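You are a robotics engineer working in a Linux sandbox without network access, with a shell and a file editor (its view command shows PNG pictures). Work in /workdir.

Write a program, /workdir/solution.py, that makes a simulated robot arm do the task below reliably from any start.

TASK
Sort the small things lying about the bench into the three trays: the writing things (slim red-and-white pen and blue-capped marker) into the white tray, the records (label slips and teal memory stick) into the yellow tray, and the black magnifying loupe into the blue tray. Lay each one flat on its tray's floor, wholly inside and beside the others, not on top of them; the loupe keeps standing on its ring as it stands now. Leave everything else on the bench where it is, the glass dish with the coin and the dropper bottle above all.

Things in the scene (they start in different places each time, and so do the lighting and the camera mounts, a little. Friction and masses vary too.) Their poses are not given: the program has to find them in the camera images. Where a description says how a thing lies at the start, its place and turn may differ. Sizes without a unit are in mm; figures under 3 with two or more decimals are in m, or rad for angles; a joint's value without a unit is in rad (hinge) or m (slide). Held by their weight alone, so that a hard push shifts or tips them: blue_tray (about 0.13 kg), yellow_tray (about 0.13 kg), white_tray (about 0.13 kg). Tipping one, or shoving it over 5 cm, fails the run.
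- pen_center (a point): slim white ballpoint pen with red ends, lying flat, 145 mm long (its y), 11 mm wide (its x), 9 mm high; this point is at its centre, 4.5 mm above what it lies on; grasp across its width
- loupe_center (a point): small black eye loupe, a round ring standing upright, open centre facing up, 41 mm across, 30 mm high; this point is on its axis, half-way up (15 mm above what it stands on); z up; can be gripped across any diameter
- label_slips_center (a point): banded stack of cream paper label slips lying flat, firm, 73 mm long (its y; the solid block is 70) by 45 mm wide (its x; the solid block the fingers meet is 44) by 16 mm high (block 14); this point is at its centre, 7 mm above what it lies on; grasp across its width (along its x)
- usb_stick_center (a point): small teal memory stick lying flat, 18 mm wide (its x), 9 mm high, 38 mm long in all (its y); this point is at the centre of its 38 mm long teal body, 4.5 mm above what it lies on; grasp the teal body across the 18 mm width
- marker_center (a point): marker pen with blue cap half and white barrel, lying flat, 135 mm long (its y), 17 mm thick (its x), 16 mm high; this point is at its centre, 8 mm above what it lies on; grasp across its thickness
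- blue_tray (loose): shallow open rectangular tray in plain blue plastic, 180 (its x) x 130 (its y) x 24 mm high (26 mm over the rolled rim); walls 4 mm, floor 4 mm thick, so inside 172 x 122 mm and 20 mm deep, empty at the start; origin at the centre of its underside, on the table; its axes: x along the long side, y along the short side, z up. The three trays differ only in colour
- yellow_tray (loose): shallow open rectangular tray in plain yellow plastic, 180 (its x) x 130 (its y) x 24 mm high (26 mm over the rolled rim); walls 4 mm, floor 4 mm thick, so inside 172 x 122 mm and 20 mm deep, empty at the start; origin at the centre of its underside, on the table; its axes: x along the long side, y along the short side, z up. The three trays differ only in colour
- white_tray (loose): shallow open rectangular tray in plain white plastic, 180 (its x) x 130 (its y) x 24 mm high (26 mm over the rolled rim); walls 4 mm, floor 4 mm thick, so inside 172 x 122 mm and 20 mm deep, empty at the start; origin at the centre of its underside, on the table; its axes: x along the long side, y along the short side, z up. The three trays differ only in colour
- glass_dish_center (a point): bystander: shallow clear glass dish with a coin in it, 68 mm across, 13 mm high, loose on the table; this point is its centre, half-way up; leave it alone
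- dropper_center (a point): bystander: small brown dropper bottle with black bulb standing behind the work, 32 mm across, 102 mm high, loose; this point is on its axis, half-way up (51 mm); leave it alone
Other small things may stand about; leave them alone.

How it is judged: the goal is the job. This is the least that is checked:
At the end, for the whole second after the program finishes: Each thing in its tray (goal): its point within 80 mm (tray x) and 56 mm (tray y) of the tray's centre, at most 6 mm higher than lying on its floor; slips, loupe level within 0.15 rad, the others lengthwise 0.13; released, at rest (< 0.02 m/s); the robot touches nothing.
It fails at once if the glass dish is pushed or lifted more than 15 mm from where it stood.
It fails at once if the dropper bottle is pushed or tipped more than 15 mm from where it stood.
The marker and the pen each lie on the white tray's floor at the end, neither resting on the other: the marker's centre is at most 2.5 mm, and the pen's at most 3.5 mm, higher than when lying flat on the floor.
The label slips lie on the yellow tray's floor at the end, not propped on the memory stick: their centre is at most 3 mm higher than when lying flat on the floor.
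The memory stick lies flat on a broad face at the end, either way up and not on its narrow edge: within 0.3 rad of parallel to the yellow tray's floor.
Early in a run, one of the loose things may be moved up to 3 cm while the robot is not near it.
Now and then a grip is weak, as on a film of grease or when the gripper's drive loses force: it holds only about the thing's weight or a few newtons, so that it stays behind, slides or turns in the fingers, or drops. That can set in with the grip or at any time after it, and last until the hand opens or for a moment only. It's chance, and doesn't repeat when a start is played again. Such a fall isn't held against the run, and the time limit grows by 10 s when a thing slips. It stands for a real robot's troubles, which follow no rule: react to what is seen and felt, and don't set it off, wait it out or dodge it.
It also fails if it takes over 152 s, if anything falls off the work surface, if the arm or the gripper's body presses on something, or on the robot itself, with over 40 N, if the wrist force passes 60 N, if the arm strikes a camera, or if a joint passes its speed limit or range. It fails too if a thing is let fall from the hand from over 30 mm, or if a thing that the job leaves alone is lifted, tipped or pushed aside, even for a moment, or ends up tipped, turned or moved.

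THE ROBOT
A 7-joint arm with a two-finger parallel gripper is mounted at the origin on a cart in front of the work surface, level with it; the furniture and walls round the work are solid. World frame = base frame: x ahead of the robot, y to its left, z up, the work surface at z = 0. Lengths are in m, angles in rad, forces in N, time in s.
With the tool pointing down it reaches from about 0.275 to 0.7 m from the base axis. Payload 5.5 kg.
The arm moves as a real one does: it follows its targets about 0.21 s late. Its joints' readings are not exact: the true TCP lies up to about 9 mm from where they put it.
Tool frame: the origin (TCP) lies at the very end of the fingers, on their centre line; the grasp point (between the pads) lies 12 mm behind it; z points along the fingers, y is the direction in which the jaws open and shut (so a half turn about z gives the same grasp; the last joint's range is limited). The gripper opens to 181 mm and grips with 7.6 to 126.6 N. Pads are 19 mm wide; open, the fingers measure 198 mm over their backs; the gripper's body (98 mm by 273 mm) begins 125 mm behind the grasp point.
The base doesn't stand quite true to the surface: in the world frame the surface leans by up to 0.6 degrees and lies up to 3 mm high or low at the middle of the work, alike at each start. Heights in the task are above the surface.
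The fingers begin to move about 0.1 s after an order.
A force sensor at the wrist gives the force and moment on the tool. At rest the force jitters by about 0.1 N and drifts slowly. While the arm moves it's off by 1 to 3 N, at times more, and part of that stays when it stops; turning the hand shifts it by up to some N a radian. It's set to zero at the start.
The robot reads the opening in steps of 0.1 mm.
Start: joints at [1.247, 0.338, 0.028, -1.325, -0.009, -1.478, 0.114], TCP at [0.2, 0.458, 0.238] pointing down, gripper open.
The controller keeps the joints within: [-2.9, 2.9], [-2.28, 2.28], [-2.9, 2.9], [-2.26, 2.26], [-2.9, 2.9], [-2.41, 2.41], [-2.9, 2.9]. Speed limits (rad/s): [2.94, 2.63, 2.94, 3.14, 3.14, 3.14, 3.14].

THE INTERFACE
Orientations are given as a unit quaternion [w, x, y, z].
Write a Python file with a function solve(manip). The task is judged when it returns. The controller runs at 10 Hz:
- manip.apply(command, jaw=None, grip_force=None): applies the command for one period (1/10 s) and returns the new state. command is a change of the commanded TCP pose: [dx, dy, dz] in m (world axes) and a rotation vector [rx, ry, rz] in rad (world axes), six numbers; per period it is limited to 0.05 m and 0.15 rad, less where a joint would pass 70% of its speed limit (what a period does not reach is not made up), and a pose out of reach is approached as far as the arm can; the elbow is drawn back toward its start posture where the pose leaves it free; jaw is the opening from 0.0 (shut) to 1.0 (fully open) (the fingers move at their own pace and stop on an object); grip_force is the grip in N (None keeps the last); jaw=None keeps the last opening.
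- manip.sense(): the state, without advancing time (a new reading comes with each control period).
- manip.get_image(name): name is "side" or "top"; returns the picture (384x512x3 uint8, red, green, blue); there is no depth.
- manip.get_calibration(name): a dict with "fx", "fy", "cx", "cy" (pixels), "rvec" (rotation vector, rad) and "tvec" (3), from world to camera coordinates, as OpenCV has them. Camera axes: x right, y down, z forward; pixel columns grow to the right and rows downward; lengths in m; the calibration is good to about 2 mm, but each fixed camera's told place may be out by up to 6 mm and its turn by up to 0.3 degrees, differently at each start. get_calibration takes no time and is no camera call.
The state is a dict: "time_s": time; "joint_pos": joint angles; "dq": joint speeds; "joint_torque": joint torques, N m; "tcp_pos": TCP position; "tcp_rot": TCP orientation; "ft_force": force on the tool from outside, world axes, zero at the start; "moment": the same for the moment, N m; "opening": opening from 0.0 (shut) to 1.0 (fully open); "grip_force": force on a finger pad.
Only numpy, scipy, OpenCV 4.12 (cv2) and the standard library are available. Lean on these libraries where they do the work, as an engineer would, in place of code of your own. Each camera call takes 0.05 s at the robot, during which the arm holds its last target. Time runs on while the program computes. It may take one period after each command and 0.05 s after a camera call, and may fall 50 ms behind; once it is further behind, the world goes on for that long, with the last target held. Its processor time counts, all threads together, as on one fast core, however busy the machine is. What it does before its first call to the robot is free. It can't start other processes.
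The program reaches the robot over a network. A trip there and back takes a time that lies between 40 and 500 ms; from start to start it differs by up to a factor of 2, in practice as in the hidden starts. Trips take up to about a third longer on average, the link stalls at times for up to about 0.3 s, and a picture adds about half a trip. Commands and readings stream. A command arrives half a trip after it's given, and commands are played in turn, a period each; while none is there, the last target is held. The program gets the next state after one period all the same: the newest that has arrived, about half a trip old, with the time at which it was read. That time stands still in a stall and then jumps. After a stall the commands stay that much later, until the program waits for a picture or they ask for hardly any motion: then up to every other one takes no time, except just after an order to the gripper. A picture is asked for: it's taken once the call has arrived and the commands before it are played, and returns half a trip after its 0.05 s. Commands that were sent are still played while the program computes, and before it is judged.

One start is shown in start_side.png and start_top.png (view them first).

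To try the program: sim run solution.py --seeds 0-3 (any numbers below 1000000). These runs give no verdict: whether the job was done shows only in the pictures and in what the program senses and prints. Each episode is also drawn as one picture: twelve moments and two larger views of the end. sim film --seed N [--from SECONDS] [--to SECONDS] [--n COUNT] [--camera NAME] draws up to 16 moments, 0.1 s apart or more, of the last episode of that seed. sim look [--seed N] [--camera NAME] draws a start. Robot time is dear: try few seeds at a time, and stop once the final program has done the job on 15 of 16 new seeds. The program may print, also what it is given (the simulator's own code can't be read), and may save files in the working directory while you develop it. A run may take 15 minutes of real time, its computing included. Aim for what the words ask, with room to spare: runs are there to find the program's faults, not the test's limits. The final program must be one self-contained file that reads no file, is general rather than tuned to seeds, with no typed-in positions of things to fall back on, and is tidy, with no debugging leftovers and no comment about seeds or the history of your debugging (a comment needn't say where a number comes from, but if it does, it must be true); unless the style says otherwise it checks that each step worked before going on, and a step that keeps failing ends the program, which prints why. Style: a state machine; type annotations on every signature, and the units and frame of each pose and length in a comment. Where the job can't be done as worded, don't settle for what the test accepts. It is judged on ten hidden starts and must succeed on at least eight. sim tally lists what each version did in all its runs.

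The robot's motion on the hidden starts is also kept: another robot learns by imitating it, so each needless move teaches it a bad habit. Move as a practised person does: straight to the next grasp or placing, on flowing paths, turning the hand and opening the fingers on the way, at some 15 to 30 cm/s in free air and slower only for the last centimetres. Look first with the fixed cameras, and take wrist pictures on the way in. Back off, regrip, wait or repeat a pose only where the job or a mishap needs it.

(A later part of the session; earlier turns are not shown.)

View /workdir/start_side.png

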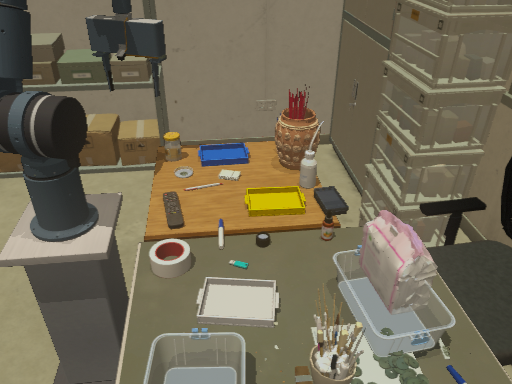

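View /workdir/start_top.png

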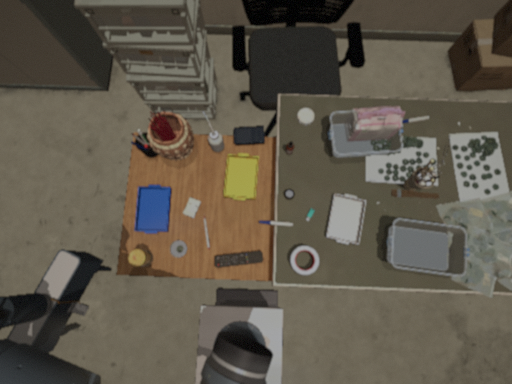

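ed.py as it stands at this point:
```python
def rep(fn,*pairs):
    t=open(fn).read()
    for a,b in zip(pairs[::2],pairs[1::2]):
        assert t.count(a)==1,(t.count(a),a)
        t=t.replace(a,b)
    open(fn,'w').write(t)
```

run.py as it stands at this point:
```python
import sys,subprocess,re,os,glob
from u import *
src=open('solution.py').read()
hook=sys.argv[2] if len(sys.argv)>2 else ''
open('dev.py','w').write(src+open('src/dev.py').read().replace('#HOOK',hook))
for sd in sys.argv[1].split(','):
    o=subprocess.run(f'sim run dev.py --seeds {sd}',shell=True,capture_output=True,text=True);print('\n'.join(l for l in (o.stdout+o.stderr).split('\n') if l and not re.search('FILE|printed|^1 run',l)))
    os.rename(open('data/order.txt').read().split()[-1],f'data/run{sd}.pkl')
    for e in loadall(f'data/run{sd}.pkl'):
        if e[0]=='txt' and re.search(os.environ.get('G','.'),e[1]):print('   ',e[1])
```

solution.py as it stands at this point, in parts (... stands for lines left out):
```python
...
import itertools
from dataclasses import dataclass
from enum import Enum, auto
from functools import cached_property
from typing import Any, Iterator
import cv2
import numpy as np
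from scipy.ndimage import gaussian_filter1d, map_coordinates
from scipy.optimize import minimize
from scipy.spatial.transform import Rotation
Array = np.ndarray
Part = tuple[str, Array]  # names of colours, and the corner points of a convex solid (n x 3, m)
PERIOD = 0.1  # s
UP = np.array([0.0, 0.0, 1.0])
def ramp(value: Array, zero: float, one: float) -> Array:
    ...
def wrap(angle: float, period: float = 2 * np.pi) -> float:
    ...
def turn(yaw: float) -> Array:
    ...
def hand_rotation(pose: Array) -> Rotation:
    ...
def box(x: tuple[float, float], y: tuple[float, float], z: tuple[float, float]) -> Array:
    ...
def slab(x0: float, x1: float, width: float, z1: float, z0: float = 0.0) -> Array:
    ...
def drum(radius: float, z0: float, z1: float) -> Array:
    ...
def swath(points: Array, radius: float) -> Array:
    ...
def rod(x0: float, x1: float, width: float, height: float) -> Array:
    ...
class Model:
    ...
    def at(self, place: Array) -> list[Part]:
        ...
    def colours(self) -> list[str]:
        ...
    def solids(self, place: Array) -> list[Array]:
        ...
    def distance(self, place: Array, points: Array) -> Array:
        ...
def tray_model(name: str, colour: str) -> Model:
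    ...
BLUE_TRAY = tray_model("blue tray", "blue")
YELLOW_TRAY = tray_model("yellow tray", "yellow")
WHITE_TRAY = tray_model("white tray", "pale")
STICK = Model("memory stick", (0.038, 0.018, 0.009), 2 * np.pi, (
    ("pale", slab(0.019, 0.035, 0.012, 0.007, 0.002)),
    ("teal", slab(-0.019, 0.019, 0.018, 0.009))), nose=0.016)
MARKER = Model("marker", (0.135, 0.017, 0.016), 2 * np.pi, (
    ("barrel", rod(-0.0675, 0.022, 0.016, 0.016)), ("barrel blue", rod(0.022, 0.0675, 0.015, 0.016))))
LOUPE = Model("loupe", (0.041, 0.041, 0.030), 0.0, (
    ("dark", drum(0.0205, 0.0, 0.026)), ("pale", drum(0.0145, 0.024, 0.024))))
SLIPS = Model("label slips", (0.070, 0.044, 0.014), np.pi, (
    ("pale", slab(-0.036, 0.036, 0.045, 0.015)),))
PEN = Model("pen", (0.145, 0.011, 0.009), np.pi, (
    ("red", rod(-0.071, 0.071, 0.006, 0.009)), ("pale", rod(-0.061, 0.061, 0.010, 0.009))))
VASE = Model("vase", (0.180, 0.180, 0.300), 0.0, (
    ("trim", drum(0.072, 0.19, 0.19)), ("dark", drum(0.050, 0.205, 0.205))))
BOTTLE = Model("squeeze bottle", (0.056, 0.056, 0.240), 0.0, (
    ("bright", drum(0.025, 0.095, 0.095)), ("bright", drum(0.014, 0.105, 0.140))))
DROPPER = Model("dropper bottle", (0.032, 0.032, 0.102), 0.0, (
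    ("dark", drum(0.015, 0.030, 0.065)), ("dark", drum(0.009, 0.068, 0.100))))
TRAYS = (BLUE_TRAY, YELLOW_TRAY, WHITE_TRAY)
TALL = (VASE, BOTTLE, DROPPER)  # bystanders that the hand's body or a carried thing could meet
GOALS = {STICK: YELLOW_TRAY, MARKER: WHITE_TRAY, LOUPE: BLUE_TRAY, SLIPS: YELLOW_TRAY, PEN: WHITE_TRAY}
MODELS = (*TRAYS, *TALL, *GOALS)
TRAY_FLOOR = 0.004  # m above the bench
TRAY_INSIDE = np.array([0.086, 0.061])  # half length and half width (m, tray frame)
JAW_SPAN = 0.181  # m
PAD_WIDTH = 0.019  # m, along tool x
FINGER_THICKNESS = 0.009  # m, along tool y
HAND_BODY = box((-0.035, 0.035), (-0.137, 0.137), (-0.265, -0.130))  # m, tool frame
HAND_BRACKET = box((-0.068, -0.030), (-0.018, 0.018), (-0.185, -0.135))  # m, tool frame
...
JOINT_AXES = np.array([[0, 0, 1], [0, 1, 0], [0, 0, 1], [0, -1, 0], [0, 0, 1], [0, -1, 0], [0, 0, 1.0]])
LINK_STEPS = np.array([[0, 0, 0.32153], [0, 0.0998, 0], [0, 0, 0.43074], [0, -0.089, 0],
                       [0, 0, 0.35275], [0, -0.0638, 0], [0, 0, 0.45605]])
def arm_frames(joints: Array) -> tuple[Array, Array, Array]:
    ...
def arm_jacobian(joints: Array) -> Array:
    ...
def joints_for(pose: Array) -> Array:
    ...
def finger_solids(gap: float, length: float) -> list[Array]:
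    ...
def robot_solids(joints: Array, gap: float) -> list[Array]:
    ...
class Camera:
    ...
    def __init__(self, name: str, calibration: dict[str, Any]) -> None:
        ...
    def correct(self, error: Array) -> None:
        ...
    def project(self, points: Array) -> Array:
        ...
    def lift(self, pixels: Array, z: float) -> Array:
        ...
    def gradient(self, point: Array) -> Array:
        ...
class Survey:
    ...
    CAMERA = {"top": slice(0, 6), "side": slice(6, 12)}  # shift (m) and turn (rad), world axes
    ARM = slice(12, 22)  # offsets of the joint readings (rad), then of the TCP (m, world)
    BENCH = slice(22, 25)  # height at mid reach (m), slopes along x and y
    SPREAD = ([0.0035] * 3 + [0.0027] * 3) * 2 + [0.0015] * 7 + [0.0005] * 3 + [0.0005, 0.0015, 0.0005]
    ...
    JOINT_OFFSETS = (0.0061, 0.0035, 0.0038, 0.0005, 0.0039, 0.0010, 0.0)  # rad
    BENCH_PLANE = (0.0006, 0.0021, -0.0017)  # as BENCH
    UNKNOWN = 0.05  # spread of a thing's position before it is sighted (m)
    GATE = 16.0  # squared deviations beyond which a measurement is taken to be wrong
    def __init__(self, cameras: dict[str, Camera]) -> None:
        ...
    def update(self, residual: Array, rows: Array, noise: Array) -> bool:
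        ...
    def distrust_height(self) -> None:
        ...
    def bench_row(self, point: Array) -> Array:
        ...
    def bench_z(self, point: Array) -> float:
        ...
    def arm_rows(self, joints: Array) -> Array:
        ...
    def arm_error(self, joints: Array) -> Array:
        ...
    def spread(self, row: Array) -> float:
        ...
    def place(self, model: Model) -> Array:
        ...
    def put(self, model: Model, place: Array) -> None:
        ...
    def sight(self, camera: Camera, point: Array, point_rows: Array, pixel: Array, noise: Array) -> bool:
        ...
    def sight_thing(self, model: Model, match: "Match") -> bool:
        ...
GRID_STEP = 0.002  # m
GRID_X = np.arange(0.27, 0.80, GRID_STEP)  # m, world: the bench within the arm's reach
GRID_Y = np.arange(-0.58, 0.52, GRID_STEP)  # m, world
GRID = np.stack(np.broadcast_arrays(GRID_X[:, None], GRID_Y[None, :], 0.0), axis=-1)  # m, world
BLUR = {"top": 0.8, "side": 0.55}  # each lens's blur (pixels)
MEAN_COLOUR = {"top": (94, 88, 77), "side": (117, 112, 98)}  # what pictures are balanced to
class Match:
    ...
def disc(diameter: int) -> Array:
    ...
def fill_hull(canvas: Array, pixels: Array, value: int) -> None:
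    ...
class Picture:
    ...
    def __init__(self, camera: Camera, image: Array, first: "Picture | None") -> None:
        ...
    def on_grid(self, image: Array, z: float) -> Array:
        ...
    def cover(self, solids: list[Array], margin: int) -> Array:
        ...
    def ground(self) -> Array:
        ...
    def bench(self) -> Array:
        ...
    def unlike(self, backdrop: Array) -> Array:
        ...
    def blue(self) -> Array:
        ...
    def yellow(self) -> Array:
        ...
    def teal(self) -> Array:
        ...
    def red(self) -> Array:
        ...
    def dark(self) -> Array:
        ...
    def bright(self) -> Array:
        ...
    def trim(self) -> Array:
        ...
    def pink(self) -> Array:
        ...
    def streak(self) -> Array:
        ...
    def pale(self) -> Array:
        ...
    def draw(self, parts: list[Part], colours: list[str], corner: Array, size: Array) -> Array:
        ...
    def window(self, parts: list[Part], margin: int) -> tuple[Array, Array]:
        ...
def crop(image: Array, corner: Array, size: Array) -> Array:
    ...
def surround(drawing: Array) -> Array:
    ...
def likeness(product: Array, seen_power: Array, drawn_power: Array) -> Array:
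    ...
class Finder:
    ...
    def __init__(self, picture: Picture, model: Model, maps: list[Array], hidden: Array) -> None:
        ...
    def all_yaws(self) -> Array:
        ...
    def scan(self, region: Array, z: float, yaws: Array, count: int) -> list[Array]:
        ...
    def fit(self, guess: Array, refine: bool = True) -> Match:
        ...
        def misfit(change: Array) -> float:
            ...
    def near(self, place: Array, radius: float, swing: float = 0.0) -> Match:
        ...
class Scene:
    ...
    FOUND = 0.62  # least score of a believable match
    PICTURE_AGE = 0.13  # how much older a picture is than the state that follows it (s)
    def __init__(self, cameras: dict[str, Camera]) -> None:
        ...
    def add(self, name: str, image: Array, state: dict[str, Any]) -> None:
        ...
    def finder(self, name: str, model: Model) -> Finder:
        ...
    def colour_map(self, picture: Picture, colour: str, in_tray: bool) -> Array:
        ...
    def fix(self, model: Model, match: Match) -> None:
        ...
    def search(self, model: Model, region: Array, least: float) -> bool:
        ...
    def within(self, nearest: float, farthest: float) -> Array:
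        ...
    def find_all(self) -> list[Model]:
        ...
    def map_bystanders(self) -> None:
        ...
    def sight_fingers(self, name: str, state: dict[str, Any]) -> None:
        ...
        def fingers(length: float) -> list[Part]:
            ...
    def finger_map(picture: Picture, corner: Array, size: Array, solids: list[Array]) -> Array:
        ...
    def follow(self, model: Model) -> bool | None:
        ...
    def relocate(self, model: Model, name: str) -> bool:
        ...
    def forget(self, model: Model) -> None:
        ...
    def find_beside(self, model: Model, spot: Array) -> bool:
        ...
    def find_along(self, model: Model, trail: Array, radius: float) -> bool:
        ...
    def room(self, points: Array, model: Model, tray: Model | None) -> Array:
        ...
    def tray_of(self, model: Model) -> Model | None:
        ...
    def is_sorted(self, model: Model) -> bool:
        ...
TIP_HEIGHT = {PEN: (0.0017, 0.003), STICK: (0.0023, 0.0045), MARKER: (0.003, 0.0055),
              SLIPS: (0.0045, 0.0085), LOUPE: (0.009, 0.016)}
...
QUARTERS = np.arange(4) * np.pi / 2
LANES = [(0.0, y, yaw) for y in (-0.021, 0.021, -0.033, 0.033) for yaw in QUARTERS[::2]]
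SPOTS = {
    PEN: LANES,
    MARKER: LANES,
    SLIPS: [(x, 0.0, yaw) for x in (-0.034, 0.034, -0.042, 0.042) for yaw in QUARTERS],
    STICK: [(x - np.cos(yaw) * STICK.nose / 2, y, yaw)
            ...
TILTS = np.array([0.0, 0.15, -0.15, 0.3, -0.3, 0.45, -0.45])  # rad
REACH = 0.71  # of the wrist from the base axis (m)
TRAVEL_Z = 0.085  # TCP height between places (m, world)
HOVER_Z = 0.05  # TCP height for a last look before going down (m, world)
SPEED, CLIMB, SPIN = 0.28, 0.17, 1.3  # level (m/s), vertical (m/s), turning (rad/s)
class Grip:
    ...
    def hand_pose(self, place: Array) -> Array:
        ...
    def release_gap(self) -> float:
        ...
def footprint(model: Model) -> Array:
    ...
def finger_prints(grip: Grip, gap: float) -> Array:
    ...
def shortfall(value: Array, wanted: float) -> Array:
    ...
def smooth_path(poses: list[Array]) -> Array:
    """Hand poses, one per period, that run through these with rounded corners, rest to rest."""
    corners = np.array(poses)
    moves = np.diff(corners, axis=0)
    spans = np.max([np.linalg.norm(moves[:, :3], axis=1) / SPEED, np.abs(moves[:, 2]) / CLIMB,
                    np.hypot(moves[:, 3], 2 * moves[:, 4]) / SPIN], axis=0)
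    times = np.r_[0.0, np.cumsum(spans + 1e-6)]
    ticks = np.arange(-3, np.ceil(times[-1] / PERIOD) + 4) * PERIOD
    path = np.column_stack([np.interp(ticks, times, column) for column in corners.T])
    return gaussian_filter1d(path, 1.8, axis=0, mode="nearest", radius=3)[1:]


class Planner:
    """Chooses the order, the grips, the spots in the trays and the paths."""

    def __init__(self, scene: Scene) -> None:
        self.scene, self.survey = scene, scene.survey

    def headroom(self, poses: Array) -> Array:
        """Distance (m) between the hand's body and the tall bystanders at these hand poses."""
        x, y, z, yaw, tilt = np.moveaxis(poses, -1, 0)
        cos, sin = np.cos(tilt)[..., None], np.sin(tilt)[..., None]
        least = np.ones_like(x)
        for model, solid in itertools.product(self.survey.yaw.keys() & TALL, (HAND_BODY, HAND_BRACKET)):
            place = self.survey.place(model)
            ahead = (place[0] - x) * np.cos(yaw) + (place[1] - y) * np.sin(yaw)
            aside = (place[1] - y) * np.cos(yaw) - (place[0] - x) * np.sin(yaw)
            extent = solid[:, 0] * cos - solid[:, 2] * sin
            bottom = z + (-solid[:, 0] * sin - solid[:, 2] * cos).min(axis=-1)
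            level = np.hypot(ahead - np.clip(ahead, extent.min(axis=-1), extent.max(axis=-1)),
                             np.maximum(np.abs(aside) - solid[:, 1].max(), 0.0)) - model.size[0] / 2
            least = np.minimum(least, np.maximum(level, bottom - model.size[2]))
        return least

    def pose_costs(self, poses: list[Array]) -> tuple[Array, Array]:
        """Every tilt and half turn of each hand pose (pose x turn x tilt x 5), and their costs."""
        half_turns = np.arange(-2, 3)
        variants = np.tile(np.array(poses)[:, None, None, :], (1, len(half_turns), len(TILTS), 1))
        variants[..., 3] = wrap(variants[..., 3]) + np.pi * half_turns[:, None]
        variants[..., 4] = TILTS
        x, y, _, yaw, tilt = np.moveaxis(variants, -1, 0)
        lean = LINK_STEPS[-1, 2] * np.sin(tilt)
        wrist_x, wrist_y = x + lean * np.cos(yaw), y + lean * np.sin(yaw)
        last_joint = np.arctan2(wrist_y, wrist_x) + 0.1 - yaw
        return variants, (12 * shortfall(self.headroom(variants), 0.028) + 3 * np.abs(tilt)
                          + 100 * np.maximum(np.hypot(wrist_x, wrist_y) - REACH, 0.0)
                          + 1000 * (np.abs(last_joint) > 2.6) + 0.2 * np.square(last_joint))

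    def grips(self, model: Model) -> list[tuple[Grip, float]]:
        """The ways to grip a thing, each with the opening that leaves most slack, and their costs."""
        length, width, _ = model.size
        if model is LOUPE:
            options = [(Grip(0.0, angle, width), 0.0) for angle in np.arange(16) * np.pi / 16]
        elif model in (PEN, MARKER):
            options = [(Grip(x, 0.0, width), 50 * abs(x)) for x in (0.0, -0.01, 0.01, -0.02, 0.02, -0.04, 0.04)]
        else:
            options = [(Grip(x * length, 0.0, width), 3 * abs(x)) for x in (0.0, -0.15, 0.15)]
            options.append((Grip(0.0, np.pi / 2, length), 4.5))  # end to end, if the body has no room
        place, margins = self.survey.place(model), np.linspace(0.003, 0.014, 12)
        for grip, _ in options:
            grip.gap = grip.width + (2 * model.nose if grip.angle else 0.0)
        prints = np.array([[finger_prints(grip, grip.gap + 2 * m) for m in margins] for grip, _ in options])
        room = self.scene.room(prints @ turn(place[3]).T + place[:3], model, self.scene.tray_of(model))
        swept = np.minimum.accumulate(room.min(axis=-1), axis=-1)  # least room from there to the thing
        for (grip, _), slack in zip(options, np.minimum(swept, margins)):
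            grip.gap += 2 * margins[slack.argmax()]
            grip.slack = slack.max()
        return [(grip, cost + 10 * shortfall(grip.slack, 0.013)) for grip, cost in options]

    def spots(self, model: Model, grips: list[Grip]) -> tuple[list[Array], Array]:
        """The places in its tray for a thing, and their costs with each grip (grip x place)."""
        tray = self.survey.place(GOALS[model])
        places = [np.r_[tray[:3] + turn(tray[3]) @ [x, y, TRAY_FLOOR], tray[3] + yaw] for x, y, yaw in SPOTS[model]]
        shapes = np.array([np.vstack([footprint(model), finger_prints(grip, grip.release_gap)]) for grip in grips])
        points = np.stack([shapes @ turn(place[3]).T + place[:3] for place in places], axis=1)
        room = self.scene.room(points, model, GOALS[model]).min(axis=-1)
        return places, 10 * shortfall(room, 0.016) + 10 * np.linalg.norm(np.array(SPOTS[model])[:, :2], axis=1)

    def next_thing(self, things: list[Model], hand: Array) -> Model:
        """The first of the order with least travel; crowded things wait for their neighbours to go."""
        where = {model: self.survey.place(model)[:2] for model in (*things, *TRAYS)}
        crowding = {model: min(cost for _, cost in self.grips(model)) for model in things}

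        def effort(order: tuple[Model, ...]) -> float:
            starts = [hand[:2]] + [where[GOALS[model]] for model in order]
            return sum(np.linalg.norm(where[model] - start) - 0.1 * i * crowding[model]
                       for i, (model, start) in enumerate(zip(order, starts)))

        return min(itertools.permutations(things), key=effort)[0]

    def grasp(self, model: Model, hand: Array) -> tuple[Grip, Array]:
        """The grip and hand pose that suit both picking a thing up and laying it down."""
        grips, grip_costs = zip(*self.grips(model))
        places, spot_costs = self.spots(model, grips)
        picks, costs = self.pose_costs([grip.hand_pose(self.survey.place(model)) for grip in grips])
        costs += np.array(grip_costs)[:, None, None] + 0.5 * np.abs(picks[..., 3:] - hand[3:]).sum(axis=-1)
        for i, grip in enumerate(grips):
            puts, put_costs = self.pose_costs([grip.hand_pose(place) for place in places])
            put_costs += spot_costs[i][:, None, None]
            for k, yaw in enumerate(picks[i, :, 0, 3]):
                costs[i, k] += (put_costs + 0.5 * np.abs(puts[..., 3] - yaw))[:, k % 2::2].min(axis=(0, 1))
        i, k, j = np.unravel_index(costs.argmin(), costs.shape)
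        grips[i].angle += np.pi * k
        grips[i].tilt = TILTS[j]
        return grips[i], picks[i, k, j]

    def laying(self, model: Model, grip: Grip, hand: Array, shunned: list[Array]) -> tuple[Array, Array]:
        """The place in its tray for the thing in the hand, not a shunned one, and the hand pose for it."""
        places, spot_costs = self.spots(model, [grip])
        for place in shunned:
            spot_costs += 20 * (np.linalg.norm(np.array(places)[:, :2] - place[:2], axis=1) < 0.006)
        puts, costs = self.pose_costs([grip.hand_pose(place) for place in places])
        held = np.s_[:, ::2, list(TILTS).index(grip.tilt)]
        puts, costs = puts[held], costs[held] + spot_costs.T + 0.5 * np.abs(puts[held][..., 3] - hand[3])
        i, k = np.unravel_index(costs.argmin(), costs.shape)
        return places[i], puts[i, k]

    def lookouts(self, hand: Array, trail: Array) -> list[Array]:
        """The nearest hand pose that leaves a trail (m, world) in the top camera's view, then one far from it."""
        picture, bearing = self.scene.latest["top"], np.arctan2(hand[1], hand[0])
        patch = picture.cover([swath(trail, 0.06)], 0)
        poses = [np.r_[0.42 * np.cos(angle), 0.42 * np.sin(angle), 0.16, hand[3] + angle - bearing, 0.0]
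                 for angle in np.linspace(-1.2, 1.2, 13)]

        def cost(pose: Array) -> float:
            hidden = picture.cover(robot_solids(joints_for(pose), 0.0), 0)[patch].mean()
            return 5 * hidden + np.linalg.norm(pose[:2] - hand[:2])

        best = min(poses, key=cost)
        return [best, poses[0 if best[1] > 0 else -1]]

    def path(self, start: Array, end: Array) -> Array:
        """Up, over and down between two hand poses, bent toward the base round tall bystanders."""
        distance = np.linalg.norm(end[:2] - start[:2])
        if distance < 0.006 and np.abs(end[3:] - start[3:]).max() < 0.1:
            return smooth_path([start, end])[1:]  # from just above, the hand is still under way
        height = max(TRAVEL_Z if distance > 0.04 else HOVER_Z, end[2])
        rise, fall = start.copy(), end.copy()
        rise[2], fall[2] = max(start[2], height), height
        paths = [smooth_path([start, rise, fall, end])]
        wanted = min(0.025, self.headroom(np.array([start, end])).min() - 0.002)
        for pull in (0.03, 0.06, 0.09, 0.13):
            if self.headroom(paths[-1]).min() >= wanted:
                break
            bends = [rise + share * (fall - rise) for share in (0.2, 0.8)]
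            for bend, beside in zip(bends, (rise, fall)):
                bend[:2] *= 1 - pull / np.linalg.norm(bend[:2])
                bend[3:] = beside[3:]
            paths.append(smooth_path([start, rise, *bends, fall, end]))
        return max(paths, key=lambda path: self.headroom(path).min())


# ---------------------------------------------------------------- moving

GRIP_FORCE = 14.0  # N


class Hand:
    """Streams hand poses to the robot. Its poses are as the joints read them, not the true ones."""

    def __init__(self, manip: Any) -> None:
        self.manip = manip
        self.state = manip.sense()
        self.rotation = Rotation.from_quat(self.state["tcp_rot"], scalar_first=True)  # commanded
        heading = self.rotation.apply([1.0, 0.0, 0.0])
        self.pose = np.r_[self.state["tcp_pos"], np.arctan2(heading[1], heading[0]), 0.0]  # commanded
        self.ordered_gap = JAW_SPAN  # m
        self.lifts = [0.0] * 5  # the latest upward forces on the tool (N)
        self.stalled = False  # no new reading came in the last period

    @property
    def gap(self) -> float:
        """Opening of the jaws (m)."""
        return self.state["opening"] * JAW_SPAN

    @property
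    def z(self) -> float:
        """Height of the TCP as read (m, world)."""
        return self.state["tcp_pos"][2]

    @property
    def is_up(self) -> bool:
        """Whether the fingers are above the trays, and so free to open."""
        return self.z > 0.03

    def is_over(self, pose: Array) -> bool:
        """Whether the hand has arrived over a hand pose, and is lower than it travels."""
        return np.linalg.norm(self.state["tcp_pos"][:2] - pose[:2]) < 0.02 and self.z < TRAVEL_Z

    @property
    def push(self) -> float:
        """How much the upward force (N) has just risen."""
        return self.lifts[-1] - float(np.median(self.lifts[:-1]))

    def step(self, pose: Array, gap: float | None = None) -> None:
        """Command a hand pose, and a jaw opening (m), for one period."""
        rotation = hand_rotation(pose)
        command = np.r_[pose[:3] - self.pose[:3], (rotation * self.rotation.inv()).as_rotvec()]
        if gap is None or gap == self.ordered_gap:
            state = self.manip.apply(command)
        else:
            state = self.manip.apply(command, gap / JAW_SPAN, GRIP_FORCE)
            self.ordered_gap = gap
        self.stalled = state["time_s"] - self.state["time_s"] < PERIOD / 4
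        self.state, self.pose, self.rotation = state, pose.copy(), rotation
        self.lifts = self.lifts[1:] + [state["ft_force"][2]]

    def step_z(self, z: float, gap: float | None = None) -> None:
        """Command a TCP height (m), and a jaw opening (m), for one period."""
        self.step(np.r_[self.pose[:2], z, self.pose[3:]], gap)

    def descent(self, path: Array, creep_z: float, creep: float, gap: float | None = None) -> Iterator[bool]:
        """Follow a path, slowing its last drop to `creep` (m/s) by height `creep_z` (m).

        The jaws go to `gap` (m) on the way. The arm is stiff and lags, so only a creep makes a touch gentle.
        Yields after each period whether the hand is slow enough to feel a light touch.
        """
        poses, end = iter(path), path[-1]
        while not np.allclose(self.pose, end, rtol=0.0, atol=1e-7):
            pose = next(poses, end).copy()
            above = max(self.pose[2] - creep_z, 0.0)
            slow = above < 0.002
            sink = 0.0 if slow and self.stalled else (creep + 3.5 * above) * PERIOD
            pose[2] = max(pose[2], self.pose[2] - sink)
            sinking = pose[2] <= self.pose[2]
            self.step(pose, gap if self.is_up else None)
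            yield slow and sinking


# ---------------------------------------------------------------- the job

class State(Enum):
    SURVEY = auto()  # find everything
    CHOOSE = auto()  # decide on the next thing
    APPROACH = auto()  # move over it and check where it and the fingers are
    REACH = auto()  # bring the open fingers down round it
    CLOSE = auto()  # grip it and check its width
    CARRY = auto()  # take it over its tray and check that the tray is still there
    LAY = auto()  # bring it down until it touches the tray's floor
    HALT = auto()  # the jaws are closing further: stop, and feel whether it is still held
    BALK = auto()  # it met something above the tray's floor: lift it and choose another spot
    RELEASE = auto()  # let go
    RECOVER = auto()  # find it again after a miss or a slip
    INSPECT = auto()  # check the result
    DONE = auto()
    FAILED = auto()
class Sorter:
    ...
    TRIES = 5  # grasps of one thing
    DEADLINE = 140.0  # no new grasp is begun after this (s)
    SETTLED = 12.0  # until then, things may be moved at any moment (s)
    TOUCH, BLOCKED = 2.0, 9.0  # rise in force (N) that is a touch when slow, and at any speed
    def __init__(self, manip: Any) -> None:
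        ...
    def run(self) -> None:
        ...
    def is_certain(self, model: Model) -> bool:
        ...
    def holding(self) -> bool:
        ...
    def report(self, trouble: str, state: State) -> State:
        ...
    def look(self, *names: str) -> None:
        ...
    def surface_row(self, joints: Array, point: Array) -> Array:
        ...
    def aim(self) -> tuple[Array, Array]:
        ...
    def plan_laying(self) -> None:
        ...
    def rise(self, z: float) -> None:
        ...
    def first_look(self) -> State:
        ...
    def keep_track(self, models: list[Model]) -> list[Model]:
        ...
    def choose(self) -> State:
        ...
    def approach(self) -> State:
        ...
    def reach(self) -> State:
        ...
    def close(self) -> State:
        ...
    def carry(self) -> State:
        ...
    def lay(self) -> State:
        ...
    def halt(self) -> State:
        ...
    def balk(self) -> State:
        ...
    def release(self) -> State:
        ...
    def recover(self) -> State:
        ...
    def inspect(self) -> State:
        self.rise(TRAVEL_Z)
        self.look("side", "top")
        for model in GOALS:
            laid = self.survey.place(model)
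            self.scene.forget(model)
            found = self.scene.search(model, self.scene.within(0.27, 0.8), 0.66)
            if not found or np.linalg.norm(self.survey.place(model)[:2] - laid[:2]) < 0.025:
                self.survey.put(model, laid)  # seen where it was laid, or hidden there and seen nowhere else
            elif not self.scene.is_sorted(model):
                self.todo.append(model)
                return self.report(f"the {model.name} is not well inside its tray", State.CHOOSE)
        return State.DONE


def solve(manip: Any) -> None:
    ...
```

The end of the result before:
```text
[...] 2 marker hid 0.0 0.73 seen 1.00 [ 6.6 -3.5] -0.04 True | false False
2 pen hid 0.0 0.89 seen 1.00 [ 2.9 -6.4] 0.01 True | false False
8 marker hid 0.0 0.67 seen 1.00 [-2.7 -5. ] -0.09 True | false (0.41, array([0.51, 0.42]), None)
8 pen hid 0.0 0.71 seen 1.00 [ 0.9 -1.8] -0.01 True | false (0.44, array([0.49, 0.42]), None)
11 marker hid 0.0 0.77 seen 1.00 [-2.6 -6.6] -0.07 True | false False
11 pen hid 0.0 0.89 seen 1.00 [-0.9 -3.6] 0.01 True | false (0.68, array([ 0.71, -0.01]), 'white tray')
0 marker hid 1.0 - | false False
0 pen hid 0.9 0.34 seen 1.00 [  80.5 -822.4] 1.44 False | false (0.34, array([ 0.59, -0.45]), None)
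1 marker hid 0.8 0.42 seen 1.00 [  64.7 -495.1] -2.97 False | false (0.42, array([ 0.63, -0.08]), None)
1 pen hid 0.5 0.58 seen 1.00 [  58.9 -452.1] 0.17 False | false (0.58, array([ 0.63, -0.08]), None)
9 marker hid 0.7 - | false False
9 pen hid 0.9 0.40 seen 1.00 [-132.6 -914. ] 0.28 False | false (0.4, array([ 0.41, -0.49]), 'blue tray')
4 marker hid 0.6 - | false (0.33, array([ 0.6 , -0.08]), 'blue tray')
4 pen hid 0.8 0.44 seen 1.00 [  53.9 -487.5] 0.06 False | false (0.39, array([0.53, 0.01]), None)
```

```bash
cd /workdir; python3 - <<'E'
from ed import rep
rep('solution.py','''            found = self.scene.search(model, self.scene.within(0.27, 0.8), 0.66)
            if not found or np.linalg.norm(self.survey.place(model)[:2] - laid[:2]) < 0.025:
                self.survey.put(model, laid)  # seen where it was laid, or hidden there and seen nowhere else
            elif not self.scene.is_sorted(model):
                self.todo.append(model)
                return self.report(f"the {model.name} is not well inside its tray", State.CHOOSE)
''','''            found = self.scene.search(model, self.scene.within(0.27, 0.8), 0.72)
            if found and self.scene.tray_of(model) is not GOALS[model]:
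                self.todo.append(model)
                return self.report(f"the {model.name} is not in its tray", State.CHOOSE)
            self.survey.put(model, laid)
''','INSPECT = auto()  # check the result','INSPECT = auto()  # check that none of the things is still to be seen outside its tray')
E
cat > hook.txt <<'E'
_done=set();_oh=Sorter.holding.fget
    def _h(s):
        h=s.hand;d=np.linalg.norm(h.pose[:2]-s.target[:2])/np.linalg.norm(s.survey.place(s.thing)[:2]-s.target[:2])
        if s.thing not in _done and s.thing in AT and d<AT[s.thing] and h.pose[2]>.02:
            _done.add(s.thing);h.step(h.pose,s.grip.width+.012);h.step(h.pose);h.step(h.pose);h.step(h.pose,0.);h.step(h.pose);h.step(h.pose)
        return _oh(s)
    Sorter.holding=property(_h)
E
export G='!!!|FIX|GONE|close|recover'
python3 run.py 5 "AT={MARKER:2,PEN:.03,STICK:.03,SLIPS:.8,LOUPE:.05};$(cat hook.txt)"
```

```text
seed 5: ran (37.88 s, 0.8 s of it while the program computed)
  peaks (forces smoothed over 0.04 s; joint_speed as a share of its limit): {'wrist_N': 34.59, 'joint_speed': 0.51}
    8.8 s: the marker slipped out
    29.1 s: the loupe slipped out
    Stopped: cannot find the loupe again (the loupe slipped out).
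seed 5 drawn, picture: /workdir/pics/film_34_5.png
    3.6   FIX loupe side [0.575, -0.328, 0.001, 0.0] 1.0 1.0
    7.4 close -> CARRY marker gap 15.1 z 4.1 
    8.8 !!! the marker slipped out
    10.1   FIX marker side [0.472, 0.143, 0.0, 4.272] 0.84 1.0
    10.1 recover -> CHOOSE marker gap 45.0 z 83.4 
    12.6 close -> LAY marker gap 15.3 z 6.3 
    19.5 close -> LAY pen gap 9.1 z 4.9 
    26.9 close -> LAY loupe gap 40.0 z 13.0 
    29.1 !!! the loupe slipped out
    36.5 !!! cannot find the loupe again (the loupe slipped out)
    36.5 recover -> FAILED loupe gap 65.1 z 160.5
```

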